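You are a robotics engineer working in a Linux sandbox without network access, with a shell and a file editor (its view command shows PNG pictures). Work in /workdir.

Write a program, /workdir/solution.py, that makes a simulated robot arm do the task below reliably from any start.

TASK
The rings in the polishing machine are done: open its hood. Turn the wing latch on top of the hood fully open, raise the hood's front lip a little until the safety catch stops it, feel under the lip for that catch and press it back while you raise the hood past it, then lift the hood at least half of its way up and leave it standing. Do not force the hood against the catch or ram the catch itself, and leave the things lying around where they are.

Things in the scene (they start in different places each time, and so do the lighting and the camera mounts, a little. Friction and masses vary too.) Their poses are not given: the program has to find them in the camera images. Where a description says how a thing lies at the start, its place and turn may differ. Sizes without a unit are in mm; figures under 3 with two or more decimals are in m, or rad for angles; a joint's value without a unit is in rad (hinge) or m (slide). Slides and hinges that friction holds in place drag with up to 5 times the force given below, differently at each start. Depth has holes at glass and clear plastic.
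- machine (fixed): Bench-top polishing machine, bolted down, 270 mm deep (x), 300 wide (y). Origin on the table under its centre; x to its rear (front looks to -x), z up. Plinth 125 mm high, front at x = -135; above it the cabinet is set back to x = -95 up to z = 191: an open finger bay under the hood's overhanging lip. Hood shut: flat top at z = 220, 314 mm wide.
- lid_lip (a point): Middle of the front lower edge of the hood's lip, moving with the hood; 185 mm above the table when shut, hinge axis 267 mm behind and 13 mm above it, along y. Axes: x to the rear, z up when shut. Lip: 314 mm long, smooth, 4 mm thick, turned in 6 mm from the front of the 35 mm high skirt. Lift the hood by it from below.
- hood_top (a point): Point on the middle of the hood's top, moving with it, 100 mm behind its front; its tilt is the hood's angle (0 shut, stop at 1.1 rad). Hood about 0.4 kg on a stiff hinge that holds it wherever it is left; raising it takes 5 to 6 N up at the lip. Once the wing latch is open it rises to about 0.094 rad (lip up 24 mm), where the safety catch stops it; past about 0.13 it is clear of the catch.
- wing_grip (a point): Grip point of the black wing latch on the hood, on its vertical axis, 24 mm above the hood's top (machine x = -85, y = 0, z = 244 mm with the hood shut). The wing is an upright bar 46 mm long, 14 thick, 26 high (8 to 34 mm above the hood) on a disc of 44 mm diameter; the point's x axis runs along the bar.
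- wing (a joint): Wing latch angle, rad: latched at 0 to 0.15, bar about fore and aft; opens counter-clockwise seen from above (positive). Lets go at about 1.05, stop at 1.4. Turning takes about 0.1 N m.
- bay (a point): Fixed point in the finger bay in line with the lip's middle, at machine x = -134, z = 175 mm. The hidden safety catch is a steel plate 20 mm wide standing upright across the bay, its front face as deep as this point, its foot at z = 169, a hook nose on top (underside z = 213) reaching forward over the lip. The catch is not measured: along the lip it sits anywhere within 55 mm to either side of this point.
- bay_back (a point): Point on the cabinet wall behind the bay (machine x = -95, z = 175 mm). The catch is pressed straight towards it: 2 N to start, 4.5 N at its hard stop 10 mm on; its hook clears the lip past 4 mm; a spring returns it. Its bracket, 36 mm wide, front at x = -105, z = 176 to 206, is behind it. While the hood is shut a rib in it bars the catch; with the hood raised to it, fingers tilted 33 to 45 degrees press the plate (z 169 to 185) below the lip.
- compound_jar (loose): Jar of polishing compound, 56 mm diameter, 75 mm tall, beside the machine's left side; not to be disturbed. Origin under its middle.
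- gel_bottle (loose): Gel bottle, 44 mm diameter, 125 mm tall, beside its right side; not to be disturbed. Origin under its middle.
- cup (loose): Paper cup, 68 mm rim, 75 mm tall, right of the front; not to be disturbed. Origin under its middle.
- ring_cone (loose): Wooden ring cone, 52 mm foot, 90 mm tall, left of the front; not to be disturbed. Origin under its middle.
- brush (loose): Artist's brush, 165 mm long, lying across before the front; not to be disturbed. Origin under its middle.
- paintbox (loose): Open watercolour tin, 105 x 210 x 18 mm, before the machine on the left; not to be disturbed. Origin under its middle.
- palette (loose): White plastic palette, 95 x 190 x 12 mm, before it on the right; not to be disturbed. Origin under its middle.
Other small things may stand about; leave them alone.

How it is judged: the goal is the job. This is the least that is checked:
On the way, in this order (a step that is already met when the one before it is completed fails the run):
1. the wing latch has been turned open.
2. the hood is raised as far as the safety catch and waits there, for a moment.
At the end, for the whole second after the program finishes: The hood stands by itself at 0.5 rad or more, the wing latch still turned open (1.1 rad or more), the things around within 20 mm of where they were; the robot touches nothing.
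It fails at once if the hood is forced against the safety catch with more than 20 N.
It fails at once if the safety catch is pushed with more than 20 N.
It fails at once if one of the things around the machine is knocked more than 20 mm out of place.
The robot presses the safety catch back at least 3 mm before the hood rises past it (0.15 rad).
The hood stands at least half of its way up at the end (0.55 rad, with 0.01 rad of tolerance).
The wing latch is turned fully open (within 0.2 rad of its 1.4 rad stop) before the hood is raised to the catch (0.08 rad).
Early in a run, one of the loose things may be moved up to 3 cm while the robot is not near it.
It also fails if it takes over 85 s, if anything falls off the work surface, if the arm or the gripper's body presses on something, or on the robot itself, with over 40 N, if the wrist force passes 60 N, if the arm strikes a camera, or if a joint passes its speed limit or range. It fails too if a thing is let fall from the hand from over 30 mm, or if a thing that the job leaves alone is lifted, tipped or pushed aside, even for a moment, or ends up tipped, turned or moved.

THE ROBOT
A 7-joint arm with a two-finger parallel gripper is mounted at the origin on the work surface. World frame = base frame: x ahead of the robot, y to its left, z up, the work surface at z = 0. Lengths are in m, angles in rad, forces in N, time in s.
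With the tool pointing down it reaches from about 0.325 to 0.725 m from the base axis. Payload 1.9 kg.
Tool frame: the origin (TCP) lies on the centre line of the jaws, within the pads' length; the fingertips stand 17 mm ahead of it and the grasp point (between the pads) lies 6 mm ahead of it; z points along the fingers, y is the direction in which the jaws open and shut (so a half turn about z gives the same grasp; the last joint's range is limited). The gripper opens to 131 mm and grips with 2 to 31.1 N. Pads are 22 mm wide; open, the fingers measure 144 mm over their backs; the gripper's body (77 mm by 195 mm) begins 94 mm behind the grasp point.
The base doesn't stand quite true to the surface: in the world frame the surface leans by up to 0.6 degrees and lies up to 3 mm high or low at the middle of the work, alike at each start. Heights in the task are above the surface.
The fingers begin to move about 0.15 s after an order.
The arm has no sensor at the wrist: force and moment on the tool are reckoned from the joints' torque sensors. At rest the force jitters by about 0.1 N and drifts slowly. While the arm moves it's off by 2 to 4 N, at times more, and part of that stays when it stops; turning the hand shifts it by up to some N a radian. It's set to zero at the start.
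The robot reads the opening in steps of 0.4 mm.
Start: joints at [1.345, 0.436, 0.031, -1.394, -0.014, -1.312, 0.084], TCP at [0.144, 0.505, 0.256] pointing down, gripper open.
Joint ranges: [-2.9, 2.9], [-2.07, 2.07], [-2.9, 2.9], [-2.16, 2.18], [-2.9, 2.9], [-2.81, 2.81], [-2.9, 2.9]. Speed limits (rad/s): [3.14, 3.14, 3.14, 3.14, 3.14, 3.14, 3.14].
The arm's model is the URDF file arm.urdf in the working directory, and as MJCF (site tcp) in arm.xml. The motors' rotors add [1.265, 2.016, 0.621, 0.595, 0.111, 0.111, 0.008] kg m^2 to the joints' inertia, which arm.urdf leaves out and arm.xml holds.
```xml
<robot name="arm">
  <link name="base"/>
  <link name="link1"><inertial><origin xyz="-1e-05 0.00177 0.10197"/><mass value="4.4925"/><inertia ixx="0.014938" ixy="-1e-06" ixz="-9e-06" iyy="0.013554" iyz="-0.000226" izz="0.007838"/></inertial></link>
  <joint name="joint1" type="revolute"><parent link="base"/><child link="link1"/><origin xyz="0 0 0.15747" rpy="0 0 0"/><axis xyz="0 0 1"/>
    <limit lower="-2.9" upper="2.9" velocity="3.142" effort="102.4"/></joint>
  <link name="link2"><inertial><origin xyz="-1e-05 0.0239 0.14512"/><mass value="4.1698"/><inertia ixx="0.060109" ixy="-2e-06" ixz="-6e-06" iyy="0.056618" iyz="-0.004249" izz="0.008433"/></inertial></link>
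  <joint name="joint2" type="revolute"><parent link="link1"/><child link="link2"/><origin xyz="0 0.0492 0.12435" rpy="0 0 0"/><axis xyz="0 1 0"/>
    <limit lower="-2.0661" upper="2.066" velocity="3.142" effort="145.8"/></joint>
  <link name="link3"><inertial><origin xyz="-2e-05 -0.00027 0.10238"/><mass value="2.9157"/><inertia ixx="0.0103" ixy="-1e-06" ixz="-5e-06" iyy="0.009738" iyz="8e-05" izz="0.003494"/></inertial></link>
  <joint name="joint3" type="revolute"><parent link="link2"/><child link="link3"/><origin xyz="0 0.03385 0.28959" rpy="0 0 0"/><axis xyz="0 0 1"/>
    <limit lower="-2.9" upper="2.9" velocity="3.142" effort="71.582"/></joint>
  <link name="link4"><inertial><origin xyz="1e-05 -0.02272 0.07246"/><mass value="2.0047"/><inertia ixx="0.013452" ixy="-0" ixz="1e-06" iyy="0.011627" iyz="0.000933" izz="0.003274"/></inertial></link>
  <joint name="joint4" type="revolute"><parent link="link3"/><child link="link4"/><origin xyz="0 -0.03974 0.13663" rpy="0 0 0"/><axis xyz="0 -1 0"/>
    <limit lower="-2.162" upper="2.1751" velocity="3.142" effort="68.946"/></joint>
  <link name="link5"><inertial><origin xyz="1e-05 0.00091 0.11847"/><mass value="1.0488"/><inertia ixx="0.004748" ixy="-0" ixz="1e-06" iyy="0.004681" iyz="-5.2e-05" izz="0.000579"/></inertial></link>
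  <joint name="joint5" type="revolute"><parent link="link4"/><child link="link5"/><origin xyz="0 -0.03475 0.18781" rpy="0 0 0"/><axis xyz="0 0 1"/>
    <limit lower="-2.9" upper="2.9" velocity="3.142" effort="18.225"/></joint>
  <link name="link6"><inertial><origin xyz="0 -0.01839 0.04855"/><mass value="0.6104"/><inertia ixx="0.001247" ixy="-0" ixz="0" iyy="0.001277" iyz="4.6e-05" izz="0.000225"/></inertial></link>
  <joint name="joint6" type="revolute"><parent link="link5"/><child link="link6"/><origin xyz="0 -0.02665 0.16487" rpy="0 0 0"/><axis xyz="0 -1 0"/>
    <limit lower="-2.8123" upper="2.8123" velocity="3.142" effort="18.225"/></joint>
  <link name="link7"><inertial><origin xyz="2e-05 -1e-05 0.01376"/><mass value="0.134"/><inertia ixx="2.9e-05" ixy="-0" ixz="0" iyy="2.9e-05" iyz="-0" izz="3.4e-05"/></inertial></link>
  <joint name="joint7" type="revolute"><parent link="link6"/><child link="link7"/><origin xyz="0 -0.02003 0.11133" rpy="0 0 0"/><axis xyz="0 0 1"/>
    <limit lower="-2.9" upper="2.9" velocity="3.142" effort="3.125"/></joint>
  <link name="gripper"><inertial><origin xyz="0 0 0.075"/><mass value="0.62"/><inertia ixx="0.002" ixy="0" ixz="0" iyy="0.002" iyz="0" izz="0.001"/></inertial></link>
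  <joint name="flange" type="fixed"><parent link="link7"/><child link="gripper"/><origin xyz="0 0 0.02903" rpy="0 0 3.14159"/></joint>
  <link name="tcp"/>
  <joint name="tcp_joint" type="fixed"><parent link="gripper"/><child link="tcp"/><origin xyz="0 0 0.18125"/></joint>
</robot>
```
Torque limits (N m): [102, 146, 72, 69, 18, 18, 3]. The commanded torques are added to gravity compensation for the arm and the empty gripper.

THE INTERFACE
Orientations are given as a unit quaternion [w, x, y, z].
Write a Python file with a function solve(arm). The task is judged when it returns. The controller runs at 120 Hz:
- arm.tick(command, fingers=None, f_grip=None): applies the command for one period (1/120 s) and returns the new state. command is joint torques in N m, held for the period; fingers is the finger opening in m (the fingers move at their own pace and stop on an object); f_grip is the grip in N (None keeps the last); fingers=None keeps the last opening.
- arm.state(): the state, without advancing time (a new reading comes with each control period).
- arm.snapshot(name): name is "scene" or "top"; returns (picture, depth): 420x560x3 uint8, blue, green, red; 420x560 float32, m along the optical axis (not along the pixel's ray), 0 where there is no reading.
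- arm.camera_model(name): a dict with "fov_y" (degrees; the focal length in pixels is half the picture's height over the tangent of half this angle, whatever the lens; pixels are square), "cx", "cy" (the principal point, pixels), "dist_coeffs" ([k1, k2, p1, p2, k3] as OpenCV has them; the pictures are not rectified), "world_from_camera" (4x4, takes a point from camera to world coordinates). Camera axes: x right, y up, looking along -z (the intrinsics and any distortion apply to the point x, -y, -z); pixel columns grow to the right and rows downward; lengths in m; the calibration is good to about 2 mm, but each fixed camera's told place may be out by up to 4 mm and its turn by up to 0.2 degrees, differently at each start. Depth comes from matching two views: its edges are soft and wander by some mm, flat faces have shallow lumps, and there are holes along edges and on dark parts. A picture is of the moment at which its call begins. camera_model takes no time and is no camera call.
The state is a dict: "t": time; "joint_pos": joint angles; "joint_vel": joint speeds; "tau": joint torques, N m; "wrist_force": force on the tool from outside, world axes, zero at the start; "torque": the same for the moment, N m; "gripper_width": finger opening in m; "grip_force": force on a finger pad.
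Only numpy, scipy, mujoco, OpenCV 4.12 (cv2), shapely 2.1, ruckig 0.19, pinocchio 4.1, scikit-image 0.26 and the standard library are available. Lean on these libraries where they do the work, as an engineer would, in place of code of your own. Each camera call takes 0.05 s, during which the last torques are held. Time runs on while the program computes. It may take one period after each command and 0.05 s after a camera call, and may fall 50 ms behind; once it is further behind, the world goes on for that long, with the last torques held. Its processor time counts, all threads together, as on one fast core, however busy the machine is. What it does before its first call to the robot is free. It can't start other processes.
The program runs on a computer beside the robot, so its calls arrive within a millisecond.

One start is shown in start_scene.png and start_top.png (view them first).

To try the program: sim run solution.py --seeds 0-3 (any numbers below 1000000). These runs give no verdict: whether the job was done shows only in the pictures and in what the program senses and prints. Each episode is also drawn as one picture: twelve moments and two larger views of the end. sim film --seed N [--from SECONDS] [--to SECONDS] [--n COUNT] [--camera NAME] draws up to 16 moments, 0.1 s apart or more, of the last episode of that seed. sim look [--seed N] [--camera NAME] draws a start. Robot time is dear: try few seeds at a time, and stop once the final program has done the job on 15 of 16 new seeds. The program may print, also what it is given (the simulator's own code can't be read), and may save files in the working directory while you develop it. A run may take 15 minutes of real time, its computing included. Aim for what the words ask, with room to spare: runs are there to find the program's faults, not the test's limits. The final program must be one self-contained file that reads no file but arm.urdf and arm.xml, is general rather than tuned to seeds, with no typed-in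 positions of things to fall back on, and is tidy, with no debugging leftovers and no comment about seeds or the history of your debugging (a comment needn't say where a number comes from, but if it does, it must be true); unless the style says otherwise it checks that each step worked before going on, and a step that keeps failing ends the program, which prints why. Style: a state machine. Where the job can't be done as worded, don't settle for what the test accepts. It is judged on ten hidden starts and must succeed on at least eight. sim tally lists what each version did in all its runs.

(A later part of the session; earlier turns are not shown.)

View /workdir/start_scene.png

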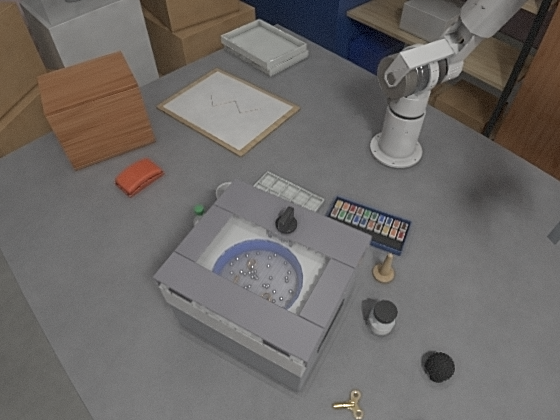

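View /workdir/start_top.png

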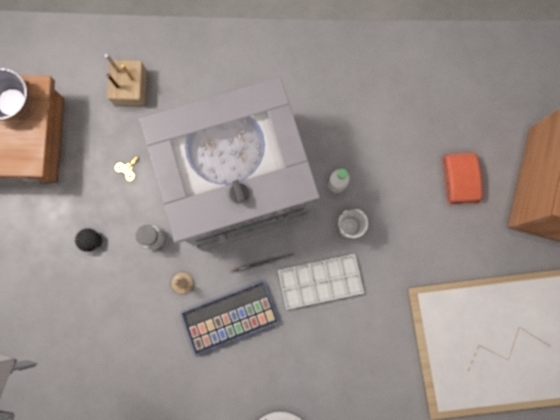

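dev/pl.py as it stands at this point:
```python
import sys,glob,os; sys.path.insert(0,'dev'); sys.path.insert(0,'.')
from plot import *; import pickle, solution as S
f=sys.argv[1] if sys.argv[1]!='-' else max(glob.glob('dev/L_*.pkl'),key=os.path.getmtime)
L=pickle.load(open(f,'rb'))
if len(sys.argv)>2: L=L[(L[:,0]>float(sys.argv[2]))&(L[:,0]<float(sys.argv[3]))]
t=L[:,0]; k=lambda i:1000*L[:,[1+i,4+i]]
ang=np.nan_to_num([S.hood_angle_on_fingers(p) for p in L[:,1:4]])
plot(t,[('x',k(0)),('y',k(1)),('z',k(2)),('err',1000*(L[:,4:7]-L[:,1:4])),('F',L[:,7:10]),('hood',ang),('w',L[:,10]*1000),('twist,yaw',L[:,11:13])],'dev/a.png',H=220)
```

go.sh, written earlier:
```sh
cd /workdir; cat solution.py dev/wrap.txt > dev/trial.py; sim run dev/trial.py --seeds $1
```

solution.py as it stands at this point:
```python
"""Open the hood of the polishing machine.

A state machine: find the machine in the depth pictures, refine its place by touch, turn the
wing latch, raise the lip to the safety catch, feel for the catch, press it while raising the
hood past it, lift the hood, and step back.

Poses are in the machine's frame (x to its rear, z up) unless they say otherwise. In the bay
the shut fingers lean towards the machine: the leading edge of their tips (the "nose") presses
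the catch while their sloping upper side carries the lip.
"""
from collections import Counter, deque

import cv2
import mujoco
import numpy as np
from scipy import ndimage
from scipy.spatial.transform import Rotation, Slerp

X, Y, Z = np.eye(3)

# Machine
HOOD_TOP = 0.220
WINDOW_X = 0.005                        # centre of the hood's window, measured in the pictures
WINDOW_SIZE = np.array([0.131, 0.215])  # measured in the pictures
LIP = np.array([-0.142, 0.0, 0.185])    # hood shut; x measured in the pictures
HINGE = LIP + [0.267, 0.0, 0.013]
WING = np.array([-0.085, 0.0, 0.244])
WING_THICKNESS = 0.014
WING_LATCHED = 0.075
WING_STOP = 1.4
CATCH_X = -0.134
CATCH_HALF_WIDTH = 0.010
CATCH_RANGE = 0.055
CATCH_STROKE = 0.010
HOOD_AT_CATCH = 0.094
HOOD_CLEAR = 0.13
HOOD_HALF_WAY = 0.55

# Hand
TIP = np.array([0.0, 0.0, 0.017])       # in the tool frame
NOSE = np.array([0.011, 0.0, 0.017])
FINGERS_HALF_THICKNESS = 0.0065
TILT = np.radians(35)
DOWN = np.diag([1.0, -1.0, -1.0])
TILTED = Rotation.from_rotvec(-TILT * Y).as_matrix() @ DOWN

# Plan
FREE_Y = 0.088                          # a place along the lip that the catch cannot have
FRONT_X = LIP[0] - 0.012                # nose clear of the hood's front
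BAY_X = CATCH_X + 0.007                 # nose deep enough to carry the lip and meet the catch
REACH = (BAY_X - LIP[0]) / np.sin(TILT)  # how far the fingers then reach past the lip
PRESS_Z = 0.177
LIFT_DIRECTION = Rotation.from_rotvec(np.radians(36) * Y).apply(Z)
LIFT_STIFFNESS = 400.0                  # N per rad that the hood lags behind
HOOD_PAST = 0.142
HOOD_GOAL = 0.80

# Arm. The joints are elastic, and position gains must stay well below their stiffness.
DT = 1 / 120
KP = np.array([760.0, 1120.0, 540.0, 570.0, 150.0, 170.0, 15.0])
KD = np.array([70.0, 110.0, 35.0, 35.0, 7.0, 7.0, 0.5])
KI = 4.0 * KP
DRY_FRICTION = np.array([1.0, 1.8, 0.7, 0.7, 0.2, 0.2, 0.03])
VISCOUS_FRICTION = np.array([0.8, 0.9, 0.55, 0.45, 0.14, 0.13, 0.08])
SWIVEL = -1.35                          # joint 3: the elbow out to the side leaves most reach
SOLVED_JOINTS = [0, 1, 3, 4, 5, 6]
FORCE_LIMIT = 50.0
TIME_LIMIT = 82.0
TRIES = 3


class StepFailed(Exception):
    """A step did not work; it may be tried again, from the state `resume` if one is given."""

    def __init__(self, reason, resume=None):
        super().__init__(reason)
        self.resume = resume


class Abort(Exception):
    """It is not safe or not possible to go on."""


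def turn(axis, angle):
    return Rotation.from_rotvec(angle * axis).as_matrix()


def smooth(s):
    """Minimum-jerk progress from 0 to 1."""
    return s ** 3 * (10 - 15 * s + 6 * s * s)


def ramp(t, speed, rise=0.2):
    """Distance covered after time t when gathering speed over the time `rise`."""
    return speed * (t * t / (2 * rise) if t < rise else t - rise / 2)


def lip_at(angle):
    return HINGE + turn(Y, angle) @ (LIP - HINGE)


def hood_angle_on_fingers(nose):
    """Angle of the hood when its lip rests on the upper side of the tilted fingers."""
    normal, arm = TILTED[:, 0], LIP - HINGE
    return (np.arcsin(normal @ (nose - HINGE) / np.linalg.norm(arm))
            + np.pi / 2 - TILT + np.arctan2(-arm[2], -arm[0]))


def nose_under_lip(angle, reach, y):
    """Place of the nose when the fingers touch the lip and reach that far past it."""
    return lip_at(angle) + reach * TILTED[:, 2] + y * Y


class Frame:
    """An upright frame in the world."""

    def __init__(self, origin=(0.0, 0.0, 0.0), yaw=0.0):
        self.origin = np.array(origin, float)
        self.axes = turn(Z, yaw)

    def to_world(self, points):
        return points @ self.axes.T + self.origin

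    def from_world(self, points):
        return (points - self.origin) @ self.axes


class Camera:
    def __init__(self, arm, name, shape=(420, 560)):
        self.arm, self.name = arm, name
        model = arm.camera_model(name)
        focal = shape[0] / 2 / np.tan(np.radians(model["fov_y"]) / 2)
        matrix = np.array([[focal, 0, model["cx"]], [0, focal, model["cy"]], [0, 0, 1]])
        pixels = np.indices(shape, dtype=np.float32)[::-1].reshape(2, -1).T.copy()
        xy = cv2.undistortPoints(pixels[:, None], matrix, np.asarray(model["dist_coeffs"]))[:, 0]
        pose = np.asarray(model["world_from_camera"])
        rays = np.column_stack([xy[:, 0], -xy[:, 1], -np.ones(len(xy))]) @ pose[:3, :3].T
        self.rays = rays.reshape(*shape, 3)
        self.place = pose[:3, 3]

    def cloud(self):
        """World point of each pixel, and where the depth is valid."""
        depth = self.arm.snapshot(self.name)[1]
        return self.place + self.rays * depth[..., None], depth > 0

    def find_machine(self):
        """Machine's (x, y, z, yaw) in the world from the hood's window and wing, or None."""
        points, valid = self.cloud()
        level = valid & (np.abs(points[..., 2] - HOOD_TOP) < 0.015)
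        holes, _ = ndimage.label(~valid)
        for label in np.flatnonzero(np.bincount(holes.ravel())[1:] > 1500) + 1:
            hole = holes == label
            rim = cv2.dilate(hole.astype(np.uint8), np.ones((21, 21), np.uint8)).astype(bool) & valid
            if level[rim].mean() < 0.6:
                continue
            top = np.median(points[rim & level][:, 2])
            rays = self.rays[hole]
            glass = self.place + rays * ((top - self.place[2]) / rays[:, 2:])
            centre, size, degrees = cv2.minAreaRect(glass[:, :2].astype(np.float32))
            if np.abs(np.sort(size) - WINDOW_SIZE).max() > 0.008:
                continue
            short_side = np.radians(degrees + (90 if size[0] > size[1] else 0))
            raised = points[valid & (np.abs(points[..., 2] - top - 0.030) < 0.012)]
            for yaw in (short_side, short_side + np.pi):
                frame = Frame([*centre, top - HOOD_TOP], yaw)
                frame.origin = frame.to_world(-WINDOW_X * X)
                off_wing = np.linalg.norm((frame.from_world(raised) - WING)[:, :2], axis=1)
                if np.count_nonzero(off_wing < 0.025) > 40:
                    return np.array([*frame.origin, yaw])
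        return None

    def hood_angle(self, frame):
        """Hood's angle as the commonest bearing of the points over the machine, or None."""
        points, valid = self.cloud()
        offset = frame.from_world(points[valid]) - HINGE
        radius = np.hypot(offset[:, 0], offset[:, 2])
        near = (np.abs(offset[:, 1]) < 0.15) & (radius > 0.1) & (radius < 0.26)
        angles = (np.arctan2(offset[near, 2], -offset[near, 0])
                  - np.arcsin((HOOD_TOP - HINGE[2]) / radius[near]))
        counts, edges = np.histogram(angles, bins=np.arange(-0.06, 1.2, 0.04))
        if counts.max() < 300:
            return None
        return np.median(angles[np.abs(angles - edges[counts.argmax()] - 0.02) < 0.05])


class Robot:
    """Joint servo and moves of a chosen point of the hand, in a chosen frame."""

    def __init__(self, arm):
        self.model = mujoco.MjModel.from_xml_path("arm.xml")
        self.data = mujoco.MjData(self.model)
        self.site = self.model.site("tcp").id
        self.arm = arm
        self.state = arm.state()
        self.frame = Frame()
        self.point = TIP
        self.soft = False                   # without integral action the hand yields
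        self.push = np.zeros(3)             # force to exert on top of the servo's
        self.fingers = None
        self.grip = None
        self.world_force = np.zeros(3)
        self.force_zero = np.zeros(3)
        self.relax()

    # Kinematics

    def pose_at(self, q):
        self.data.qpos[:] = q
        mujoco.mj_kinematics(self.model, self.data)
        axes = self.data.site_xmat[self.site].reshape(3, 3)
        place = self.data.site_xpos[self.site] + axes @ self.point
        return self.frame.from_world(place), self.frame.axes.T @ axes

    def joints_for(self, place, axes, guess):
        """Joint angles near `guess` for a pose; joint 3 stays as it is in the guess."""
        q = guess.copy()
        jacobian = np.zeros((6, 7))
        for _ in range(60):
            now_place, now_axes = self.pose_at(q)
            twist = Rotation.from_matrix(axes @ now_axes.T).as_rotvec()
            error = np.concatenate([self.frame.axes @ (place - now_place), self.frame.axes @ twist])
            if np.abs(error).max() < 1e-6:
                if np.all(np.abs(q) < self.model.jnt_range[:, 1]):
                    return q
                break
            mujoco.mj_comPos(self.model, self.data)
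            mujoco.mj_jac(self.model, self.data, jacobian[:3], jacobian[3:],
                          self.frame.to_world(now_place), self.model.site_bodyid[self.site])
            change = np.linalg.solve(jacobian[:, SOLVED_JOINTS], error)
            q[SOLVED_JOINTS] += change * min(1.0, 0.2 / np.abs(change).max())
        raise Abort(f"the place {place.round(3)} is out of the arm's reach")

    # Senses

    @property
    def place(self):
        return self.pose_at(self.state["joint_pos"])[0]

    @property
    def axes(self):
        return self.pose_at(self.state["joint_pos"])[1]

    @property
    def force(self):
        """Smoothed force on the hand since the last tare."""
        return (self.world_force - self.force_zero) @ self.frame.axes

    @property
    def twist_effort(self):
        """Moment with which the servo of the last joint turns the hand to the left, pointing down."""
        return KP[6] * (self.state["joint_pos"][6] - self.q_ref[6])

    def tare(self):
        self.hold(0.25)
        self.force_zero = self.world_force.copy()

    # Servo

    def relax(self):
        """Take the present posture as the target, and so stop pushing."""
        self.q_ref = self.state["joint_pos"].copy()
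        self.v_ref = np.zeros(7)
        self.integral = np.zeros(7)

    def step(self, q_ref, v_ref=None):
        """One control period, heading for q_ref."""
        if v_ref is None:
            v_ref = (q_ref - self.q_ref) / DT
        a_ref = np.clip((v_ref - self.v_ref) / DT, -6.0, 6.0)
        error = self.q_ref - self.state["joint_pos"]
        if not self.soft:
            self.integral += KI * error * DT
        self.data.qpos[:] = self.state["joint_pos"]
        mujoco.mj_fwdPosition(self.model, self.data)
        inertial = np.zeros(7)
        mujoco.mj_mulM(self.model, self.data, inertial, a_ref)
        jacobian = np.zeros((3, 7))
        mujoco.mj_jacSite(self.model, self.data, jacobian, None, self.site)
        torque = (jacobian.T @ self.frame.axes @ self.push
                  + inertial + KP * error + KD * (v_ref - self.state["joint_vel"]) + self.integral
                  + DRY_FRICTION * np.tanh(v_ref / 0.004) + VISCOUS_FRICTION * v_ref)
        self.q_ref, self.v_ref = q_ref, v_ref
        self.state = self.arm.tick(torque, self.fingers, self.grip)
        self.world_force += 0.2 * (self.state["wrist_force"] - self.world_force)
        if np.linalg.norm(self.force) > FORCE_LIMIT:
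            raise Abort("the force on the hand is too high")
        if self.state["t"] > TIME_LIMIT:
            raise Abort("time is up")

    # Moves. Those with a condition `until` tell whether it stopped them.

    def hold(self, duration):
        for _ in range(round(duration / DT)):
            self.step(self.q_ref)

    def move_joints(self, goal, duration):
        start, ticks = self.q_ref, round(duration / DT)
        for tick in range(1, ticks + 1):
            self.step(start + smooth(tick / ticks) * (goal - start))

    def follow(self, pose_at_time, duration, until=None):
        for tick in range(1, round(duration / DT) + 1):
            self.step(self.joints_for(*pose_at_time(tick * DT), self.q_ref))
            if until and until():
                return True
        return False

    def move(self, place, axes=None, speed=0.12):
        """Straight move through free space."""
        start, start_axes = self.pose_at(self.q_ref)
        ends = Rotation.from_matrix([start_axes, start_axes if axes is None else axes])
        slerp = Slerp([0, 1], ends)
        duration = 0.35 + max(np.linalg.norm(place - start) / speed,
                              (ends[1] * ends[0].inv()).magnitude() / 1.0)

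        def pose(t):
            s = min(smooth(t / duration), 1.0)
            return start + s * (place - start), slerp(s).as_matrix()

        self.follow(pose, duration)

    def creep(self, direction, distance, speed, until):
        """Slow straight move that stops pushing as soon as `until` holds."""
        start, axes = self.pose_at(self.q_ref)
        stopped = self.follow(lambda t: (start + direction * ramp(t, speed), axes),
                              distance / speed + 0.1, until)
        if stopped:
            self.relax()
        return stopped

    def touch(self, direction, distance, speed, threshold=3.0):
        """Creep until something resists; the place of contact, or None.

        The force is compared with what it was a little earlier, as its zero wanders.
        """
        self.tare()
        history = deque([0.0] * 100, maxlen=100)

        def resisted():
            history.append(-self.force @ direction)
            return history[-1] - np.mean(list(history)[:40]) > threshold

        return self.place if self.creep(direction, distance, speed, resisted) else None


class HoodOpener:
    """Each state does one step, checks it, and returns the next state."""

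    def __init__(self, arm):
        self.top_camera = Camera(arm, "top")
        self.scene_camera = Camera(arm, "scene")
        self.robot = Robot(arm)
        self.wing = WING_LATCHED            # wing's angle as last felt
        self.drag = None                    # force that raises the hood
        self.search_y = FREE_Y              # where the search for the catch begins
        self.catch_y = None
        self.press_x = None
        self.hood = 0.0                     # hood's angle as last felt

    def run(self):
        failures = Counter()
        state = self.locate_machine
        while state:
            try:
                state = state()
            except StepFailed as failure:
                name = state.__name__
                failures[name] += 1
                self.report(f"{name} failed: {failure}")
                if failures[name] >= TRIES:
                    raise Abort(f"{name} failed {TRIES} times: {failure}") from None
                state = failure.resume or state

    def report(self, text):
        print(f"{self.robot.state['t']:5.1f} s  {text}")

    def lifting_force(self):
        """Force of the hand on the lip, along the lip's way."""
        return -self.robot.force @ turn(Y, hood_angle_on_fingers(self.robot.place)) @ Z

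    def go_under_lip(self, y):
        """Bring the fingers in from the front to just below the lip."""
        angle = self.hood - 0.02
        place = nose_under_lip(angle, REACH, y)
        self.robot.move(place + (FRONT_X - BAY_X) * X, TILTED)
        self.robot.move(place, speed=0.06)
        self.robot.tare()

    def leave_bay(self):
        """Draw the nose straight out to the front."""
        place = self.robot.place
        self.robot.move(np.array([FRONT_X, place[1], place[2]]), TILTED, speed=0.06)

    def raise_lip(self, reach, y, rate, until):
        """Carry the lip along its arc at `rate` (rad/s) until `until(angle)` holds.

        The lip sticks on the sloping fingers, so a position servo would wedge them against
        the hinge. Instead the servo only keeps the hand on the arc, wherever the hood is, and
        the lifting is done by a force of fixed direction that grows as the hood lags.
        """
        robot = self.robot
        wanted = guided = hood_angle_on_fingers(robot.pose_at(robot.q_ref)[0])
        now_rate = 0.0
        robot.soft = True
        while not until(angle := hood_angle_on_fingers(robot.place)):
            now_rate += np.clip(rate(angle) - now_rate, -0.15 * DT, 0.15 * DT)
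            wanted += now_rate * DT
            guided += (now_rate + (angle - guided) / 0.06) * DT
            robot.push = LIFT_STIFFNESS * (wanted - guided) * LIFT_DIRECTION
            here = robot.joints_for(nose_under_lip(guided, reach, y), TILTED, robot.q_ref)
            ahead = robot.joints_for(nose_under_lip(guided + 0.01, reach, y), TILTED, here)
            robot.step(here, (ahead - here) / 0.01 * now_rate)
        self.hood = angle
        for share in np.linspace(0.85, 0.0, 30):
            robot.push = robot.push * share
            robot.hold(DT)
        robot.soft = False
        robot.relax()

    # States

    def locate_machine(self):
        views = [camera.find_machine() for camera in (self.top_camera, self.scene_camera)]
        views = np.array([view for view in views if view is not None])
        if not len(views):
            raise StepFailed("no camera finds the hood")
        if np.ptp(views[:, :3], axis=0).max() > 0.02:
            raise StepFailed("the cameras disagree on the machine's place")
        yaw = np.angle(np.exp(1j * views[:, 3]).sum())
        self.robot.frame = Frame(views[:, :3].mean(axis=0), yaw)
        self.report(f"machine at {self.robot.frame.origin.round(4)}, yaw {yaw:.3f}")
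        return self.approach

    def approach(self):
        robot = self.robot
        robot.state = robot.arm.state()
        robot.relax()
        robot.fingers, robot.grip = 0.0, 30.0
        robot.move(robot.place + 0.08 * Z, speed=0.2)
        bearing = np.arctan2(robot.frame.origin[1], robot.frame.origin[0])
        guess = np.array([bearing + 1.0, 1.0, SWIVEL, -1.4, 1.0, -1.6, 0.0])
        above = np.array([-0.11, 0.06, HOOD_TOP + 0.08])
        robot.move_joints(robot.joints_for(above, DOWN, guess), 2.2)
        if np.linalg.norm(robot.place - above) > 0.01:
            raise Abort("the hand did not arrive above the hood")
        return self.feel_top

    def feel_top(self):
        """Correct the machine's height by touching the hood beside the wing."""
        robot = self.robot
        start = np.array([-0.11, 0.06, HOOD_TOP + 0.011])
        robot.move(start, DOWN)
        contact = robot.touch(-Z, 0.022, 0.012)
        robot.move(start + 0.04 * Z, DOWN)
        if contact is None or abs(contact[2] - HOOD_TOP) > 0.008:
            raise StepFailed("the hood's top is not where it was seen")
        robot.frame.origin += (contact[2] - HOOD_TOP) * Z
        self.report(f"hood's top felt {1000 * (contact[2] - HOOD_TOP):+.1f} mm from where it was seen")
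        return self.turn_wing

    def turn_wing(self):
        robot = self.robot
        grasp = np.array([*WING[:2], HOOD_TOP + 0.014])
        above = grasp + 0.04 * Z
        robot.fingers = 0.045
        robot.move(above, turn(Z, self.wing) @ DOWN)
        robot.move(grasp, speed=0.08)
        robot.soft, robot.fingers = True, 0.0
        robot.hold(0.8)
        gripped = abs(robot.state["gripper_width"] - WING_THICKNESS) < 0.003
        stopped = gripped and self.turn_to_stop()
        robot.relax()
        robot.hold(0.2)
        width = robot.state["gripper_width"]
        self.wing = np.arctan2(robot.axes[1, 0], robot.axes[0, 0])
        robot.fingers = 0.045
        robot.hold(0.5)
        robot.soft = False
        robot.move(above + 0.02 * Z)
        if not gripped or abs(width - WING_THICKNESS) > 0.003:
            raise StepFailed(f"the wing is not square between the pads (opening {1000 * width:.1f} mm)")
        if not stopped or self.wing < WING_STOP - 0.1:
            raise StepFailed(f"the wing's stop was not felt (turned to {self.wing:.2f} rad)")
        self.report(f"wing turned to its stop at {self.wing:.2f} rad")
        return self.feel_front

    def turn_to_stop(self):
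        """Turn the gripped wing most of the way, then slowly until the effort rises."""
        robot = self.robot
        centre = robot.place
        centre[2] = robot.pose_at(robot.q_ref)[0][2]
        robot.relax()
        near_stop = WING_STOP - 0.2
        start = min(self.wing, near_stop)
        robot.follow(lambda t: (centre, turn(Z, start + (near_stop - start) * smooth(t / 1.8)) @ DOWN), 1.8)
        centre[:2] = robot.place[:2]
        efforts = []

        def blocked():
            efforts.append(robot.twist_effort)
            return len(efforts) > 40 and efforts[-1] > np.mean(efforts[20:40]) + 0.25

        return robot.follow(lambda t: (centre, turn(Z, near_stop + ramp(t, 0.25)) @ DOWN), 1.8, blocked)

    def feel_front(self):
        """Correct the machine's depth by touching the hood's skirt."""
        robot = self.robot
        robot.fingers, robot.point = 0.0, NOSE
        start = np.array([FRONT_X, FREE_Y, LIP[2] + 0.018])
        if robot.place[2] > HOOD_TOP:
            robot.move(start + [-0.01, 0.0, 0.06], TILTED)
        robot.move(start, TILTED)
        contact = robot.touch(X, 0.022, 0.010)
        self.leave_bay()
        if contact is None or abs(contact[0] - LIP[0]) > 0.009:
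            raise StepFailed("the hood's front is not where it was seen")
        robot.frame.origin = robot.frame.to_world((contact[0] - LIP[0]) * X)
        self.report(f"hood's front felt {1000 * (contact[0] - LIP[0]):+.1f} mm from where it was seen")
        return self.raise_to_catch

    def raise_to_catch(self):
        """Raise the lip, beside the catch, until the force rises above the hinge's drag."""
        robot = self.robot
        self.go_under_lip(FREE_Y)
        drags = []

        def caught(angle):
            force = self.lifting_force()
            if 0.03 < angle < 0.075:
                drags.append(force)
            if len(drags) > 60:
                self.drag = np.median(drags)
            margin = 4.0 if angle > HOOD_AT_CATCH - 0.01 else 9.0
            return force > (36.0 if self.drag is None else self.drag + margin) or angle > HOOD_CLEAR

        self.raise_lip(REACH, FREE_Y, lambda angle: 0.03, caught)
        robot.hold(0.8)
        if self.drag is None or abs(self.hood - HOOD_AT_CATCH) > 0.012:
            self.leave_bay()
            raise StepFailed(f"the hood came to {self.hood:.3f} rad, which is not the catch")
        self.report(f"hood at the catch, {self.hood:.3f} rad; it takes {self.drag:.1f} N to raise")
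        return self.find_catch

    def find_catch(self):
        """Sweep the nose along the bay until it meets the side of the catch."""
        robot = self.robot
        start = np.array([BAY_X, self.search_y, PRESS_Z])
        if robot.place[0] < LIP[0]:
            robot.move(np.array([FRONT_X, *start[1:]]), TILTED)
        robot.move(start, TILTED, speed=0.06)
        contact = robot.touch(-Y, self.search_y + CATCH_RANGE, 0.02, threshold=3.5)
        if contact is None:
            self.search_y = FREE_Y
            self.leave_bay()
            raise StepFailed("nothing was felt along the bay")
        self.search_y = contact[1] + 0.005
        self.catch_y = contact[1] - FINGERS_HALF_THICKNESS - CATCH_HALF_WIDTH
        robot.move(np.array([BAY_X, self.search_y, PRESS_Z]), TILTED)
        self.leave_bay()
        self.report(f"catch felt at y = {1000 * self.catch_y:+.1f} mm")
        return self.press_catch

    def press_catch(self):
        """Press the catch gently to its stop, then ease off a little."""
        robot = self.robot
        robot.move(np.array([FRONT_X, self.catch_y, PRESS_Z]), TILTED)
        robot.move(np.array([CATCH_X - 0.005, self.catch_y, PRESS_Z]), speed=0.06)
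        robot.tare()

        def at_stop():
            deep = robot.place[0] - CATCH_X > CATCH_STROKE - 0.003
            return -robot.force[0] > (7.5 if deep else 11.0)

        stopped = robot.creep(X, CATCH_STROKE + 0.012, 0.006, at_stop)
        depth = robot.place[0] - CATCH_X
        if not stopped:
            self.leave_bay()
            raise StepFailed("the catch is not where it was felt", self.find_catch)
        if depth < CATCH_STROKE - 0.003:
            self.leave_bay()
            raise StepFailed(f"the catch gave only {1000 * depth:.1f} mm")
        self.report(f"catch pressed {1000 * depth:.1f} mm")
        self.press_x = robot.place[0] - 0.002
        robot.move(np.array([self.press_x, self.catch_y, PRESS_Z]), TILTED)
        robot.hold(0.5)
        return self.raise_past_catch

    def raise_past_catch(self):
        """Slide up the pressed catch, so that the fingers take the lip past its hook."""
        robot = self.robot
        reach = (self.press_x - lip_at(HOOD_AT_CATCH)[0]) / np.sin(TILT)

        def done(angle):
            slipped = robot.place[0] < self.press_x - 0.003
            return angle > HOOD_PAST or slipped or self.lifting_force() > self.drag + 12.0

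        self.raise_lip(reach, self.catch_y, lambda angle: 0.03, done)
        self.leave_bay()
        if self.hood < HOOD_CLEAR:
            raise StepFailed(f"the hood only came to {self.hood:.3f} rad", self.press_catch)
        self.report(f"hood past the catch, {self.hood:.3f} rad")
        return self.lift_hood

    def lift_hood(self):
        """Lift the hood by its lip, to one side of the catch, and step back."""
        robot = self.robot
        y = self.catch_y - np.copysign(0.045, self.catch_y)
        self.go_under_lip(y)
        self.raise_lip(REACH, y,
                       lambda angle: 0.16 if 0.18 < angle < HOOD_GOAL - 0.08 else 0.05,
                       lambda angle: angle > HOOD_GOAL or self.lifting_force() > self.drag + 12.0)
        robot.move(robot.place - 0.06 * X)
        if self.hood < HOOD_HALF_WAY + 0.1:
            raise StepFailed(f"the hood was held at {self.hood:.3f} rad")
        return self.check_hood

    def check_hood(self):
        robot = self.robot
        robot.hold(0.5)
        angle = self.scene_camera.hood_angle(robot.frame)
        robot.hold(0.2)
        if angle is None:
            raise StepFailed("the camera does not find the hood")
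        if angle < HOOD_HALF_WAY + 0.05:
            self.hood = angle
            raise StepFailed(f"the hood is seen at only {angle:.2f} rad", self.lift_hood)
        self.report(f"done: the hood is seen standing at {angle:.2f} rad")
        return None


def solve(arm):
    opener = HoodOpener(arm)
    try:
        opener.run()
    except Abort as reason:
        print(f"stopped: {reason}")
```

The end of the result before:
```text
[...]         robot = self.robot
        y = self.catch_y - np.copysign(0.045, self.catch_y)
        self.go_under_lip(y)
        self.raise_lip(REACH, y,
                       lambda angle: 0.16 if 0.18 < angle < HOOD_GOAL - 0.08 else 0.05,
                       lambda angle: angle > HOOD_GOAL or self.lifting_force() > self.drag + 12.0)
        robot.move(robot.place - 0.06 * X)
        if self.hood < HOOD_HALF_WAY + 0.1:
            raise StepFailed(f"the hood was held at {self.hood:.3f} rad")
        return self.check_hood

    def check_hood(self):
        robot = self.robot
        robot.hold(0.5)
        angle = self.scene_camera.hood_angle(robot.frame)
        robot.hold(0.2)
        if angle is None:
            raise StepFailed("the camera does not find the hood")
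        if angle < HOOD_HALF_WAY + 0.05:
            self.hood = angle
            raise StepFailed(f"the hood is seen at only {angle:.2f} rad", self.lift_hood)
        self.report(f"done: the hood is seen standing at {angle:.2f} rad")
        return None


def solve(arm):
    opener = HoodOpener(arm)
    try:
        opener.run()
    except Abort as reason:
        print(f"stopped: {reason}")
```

```bash
cd /workdir; python3 - <<'E'
exec(open('/workdir/dev/ed.py').read())
rep('HOOD_PAST = 0.142','HOOD_PAST = 0.155                       # any higher, the fingers meet the hook from below')
rep('robot.place[0] - 0.002\n','robot.place[0] - 0.0025\n')
rep('''        def done(angle):
            slipped = robot.place[0] < self.press_x - 0.003
            return angle > HOOD_PAST or slipped or self.lifting_force() > self.drag + 12.0
''','''        loads = []

        def done(angle):
            force = self.lifting_force()
            if HOOD_CLEAR - 0.02 < angle < HOOD_CLEAR + 0.01:
                loads.append(force)
            limit = np.median(loads) + 3.0 if angle > HOOD_CLEAR + 0.01 else self.drag + 10.0
            slipped = robot.place[0] < self.press_x - 0.003
            return angle > HOOD_PAST or force > limit or slipped
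''')
rep('''np.sin(TILT)

        loads''','''np.sin(TILT)
        loads''')
rep('if 0.03 < angle < 0.075:','if self.hood + 0.025 < angle < HOOD_AT_CATCH - 0.015:')
rep('FREE_Y = 0.088 ','TOP_SPOT = np.array([-0.11, 0.06, HOOD_TOP])  # where the hood\'s top is touched\nFREE_Y = 0.088 ')
rep('np.array([-0.11, 0.06, HOOD_TOP + 0.08])','TOP_SPOT + 0.08 * Z')
rep('np.array([-0.11, 0.06, HOOD_TOP + 0.011])','TOP_SPOT + 0.011 * Z')
rep('grasp = np.array([*WING[:2], HOOD_TOP + 0.014])','grasp = WING - 0.010 * Z')
rep('''    def turn_wing(self):
''','''    def turn_wing(self):
        """Grip the wing with a yielding arm and turn it to its stop."""
''')
rep('''    def approach(self):
''','''    def approach(self):
        """Shut the fingers and bring them above the hood."""
''')
rep('''    def locate_machine(self):
''','''    def locate_machine(self):
        """Average what the two cameras see of the machine's pose."""
''')
rep('''    def check_hood(self):
''','''    def check_hood(self):
        """See that the hood stands by itself."""
''')
rep('''        print(f"stopped: {reason}")''','''        arm.tick(np.zeros(7))
        print(f"stopped: {reason}")''')
save()
E
python3 dev/mysim.py
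python3 - <<'E'
s=open('/workdir/dev/wrap.txt').read()
s=s.replace("_solve=solve","""_ff=HoodOpener.raise_to_catch
def raise_to_catch(self):
    for c in (self.top_camera,self.scene_camera):
        P,v=c.cloud(); P=self.robot.frame.from_world(P[v]); P=P[(np.hypot(*(P-WING)[:,:2].T)<.035)&(abs(P[:,2]-.254)<.009)][:,:2]
        if len(P)>20:
            e=np.linalg.eigh(np.cov(P.T))[1][:,1]; print('wing seen',c.name,len(P),np.arctan2(e[1],e[0])%np.pi)
        self.robot.hold(.1)
    return _ff(self)
HoodOpener.raise_to_catch=raise_to_catch
_solve=solve""")
open('/workdir/dev/wrap.txt','w').write(s)
E
bash dev/go.sh 4-5; python3 dev/pl.py - 28 48 2>/dev/null
```

View /workdir/dev/a.png

```text
0.68 0.0 {} t 36.1 hood 0.80 peak wrist/hook/catch [16.1  5.9 10.6] minpress 7.7 ['hood at the catch, 0.091 rad; it takes 6.5 N to raise']
0.68 0.0 {'drag': 15} t 38.3 hood 0.80 peak wrist/hook/catch [26.5  7.8 11.5] minpress 7.7 ['hood at the catch, 0.091 rad; it takes 15.9 N to raise']
0.68 0.0 {'drag': 28} t 41.7 hood 0.80 peak wrist/hook/catch [42.   7.4 11. ] minpress 7.6 ['hood at the catch, 0.091 rad; it takes 29.3 N to raise']
0.68 0.0 {'mu': 0.3} t 36.2 hood 0.80 peak wrist/hook/catch [16.3  5.9  9.4] minpress 7.2 ['hood at the catch, 0.090 rad; it takes 6.8 N to raise']
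0.68 0.0 {'mu': 1.3} t 36.2 hood 0.80 peak wrist/hook/catch [17.5  5.9 10.6] minpress 7.8 ['hood at the catch, 0.091 rad; it takes 6.4 N to raise']
0.68 0.0 {'drag': 25, 'mu': 0.4} t 41.0 hood 0.80 peak wrist/hook/catch [38.2  7.2  9.3] minpress 7.2 ['hood at the catch, 0.091 rad; it takes 26.5 N to raise']
0.63 0.3 {'cy': -0.055, 'drag': 20} t 42.6 hood 0.80 peak wrist/hook/catch [32.6  7.1 10.9] minpress 7.7 ['hood at the catch, 0.091 rad; it takes 21.2 N to raise']
0.63 -0.3 {'cy': 0.055, 'fs': 1.4} t 33.7 hood 0.80 peak wrist/hook/catch [19.   5.9  9.4] minpress 7.6 ['hood at the catch, 0.090 rad; it takes 6.6 N to raise']
0.74 -0.3 {'cy': -0.055, 'fs': 0.7} t 38.9 hood 0.80 peak wrist/hook/catch [15.8  5.9 11.6] minpress 7.9 ['hood at the catch, 0.090 rad; it takes 6.5 N to raise']
0.74 0.3 {'cy': 0.03, 'drag': 20} t 38.1 hood 0.80 peak wrist/hook/catch [31.5  7.  10.8] minpress 7.7 ['hood at the catch, 0.091 rad; it takes 21.2 N to raise']
seed 4: ran (54.13 s)
  peaks (forces smoothed over 0.04 s; joint_speed as a share of its limit): {'wrist_N': 12.73, 'joint_speed': 0.4}
  printed:
      0.0 s  machine at [0.7148 0.0825 0.004 ], yaw 0.090
      6.2 s  hood's top felt -1.1 mm from where it was seen
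     13.2 s  wing turned to its stop at 1.41 rad
     18.5 s  hood's front felt +3.6 mm from where it was seen
    wing seen top 78 1.2502803048528843
    wing seen scene 149 1.3027910164740961
     26.3 s  hood at the catch, 0.091 rad; it takes 6.6 N to raise
     32.9 s  catch felt at y = -13.9 mm
     37.1 s  catch pressed 10.2 mm
     43.4 s  hood past the catch, 0.155 rad
     52.8 s  done: the hood is seen standing at 0.81 rad
    /workdir/dev/L_8220215514.pkl
seed 5: ran (53.58 s)
  peaks (forces smoothed over 0.04 s; joint_speed as a share of its limit): {'wrist_N': 12.46, 'joint_speed': 0.4}
  printed:
      0.0 s  machine at [0.7076 0.0526 0.002 ], yaw 0.077
      6.0 s  hood's top felt +0.9 mm from where it was seen
     13.0 s  wing turned to its stop at 1.41 rad
     18.1 s  hood's front felt +1.8 mm from where it was seen
    wing seen top 105 1.4969227834550753
    wing seen scene 93 1.3810118743934532
     25.9 s  hood at the catch, 0.091 rad; it takes 6.7 N to raise
     32.4 s  catch felt at y = -12.5 mm
     36.7 s  catch pressed 10.4 mm
     42.9 s  hood past the catch, 0.155 rad
     52.3 s  done: the hood is seen standing at 0.80 rad
    /workdir/dev/L_8221973378.pkl
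seed 4 drawn, picture: /workdir/pics/film_13_4.png
seed 5 drawn, picture: /workdir/pics/film_13_5.png
2 run
```

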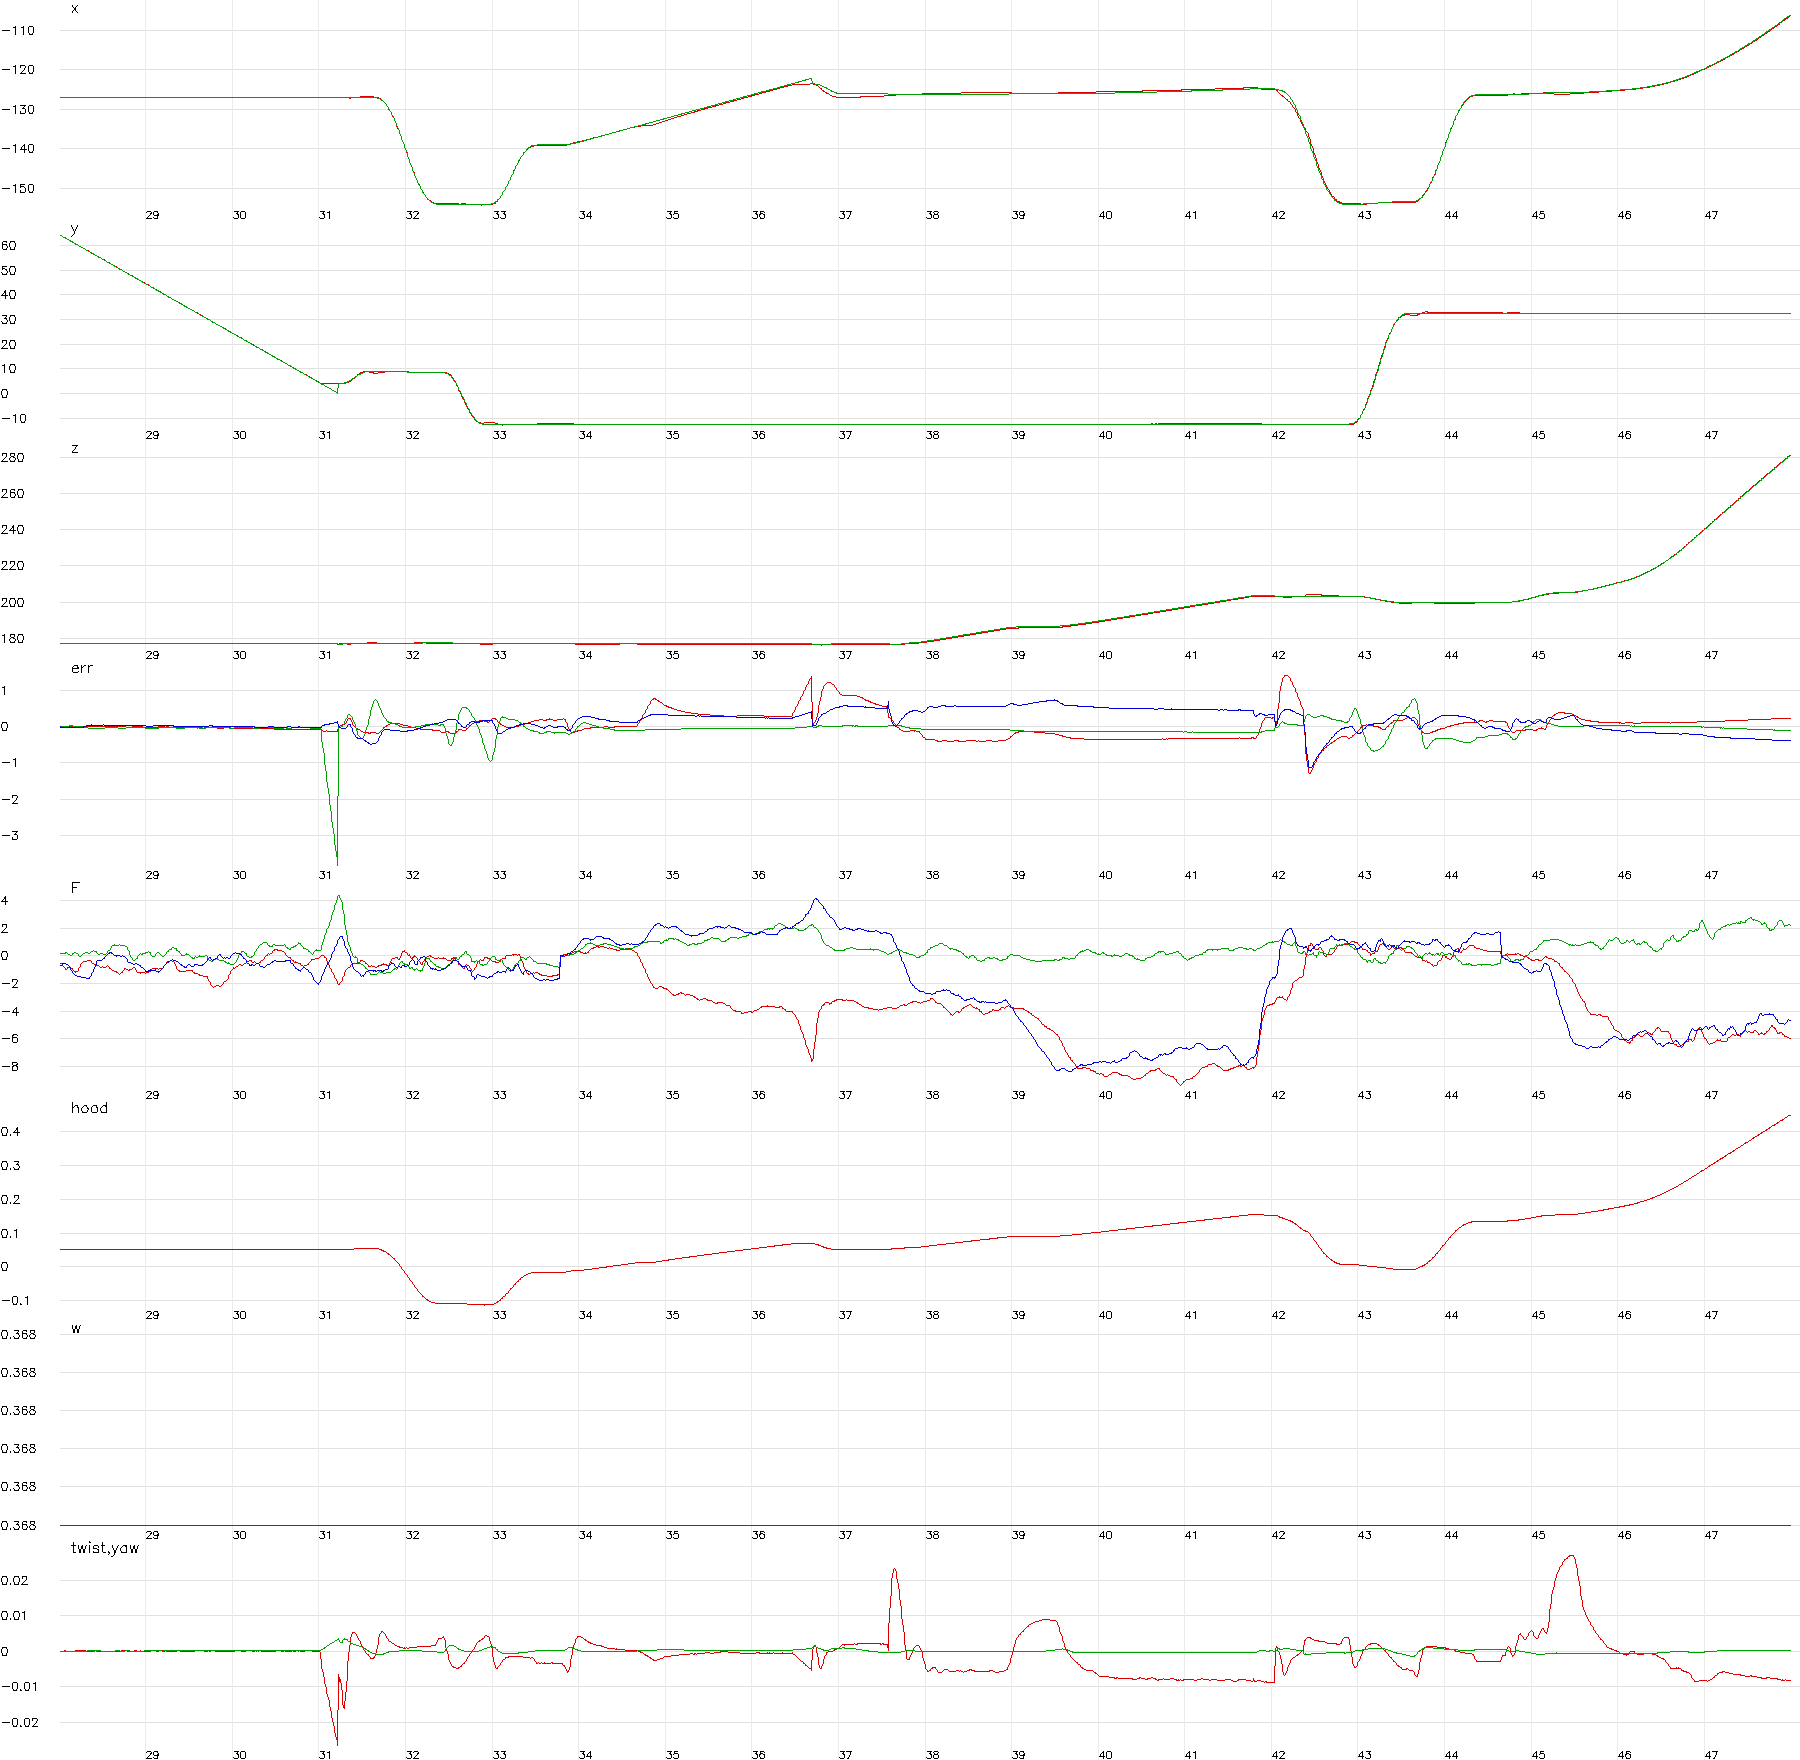

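```bash
cd /workdir; sed -i 's/# any higher, the fingers meet the hook from below/# a little higher, the fingers would meet the hook/' solution.py; sim run solution.py --seeds 100-107
```

```text
seed 100: ran (52.13 s, 0.05 s of it while the program computed)
  peaks (forces smoothed over 0.04 s; joint_speed as a share of its limit): {'wrist_N': 13.62, 'joint_speed': 0.53}
  printed:
      0.1 s  machine at [7.077e-01 1.373e-01 4.000e-04], yaw -0.163
      5.9 s  hood's top felt +2.4 mm from where it was seen
     13.1 s  wing turned to its stop at 1.44 rad
     18.2 s  hood's front felt +1.6 mm from where it was seen
     25.8 s  hood at the catch, 0.091 rad; it takes 7.4 N to raise
     30.9 s  catch felt at y = +14.2 mm
     35.0 s  catch pressed 10.0 mm
     41.4 s  hood past the catch, 0.155 rad
     50.8 s  done: the hood is seen standing at 0.81 rad
seed 101: ran (50.87 s, 0.06 s of it while the program computed)
  peaks (forces smoothed over 0.04 s; joint_speed as a share of its limit): {'wrist_N': 13.29, 'joint_speed': 0.44}
  printed:
      0.1 s  machine at [ 0.7539 -0.0775  0.0046], yaw -0.303
      6.2 s  hood's top felt -1.1 mm from where it was seen
     13.2 s  wing turned to its stop at 1.41 rad
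     18.1 s  hood's front felt +0.1 mm from where it was seen
     25.8 s  hood at the catch, 0.092 rad; it takes 6.3 N to raise
     29.6 s  catch felt at y = +41.6 mm
     33.9 s  catch pressed 10.8 mm
     40.1 s  hood past the catch, 0.155 rad
     49.6 s  done: the hood is seen standing at 0.81 rad
seed 102: ran (53.0 s, 0.05 s of it while the program computed)
  peaks (forces smoothed over 0.04 s; joint_speed as a share of its limit): {'wrist_N': 12.5, 'joint_speed': 0.38}
  printed:
      0.1 s  machine at [0.6841 0.0777 0.0038], yaw 0.259
      6.3 s  hood's top felt -1.1 mm from where it was seen
     13.3 s  wing turned to its stop at 1.41 rad
     18.3 s  hood's front felt +0.3 mm from where it was seen
     25.8 s  hood at the catch, 0.091 rad; it takes 6.7 N to raise
     31.9 s  catch felt at y = -5.1 mm
     36.1 s  catch pressed 10.2 mm
     42.3 s  hood past the catch, 0.155 rad
     51.7 s  done: the hood is seen standing at 0.79 rad
seed 103: ran (54.8 s, 0.05 s of it while the program computed)
  peaks (forces smoothed over 0.04 s; joint_speed as a share of its limit): {'wrist_N': 13.78, 'joint_speed': 0.64}
  printed:
      0.1 s  machine at [0.6204 0.0051 0.001 ], yaw 0.043
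      6.0 s  hood's top felt +1.6 mm from where it was seen
     13.0 s  wing turned to its stop at 1.41 rad
     17.9 s  hood's front felt +0.2 mm from where it was seen
     25.4 s  hood at the catch, 0.091 rad; it takes 7.0 N to raise
     33.6 s  catch felt at y = -46.5 mm
     37.8 s  catch pressed 10.4 mm
     44.0 s  hood past the catch, 0.155 rad
     53.5 s  done: the hood is seen standing at 0.79 rad
seed 104: ran (51.71 s, 0.06 s of it while the program computed)
  peaks (forces smoothed over 0.04 s; joint_speed as a share of its limit): {'wrist_N': 14.11, 'joint_speed': 0.59}
  printed:
      0.1 s  machine at [ 0.6539 -0.0312  0.0013], yaw -0.350
      6.0 s  hood's top felt +1.6 mm from where it was seen
     13.1 s  wing turned to its stop at 1.41 rad
     18.3 s  hood's front felt +2.8 mm from where it was seen
     26.0 s  hood at the catch, 0.092 rad; it takes 6.6 N to raise
     30.4 s  catch felt at y = +28.2 mm
     34.6 s  catch pressed 10.2 mm
     40.9 s  hood past the catch, 0.155 rad
     50.4 s  done: the hood is seen standing at 0.79 rad
seed 105: ran (54.65 s, 0.07 s of it while the program computed)
  peaks (forces smoothed over 0.04 s; joint_speed as a share of its limit): {'wrist_N': 14.42, 'joint_speed': 0.55}
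  printed:
      0.1 s  machine at [0.6978 0.1065 0.0043], yaw -0.226
      6.3 s  hood's top felt -1.5 mm from where it was seen
     13.2 s  wing turned to its stop at 1.41 rad
     18.2 s  hood's front felt +0.1 mm from where it was seen
     25.9 s  hood at the catch, 0.091 rad; it takes 6.2 N to raise
     33.4 s  catch felt at y = -34.2 mm
     37.6 s  catch pressed 10.7 mm
     43.9 s  hood past the catch, 0.155 rad
     53.4 s  done: the hood is seen standing at 0.80 rad
seed 106: ran (54.93 s)
  peaks (forces smoothed over 0.04 s; joint_speed as a share of its limit): {'wrist_N': 12.74, 'joint_speed': 0.42}
  printed:
      0.0 s  machine at [ 0.7412 -0.057   0.0063], yaw 0.370
      6.4 s  hood's top felt -2.9 mm from where it was seen
     13.3 s  wing turned to its stop at 1.40 rad
     18.5 s  hood's front felt +1.8 mm from where it was seen
     26.0 s  hood at the catch, 0.091 rad; it takes 7.1 N to raise
     33.7 s  catch felt at y = -38.8 mm
     38.0 s  catch pressed 10.2 mm
     44.2 s  hood past the catch, 0.155 rad
     53.6 s  done: the hood is seen standing at 0.81 rad
seed 107: ran (54.64 s, 0.05 s of it while the program computed)
  peaks (forces smoothed over 0.04 s; joint_speed as a share of its limit): {'wrist_N': 13.3, 'joint_speed': 0.49}
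  printed:
      0.1 s  machine at [0.6755 0.0115 0.0024], yaw -0.072
      6.1 s  hood's top felt +0.4 mm from where it was seen
     13.0 s  wing turned to its stop at 1.40 rad
     17.6 s  hood's front felt -2.6 mm from where it was seen
     25.2 s  hood at the catch, 0.091 rad; it takes 6.7 N to raise
     33.4 s  catch felt at y = -48.2 mm
     37.6 s  catch pressed 10.2 mm
     43.9 s  hood past the catch, 0.155 rad
     53.3 s  done: the hood is seen standing at 0.81 rad
seed 100 drawn, picture: /workdir/pics/film_21_100.png
seed 101 drawn, picture: /workdir/pics/film_21_101.png
seed 102 drawn, picture: /workdir/pics/film_21_102.png
seed 103 drawn, picture: /workdir/pics/film_21_103.png
seed 104 drawn, picture: /workdir/pics/film_21_104.png
seed 105 drawn, picture: /workdir/pics/film_21_105.png
seed 106 drawn, picture: /workdir/pics/film_21_106.png
seed 107 drawn, picture: /workdir/pics/film_21_107.png
8 run
```

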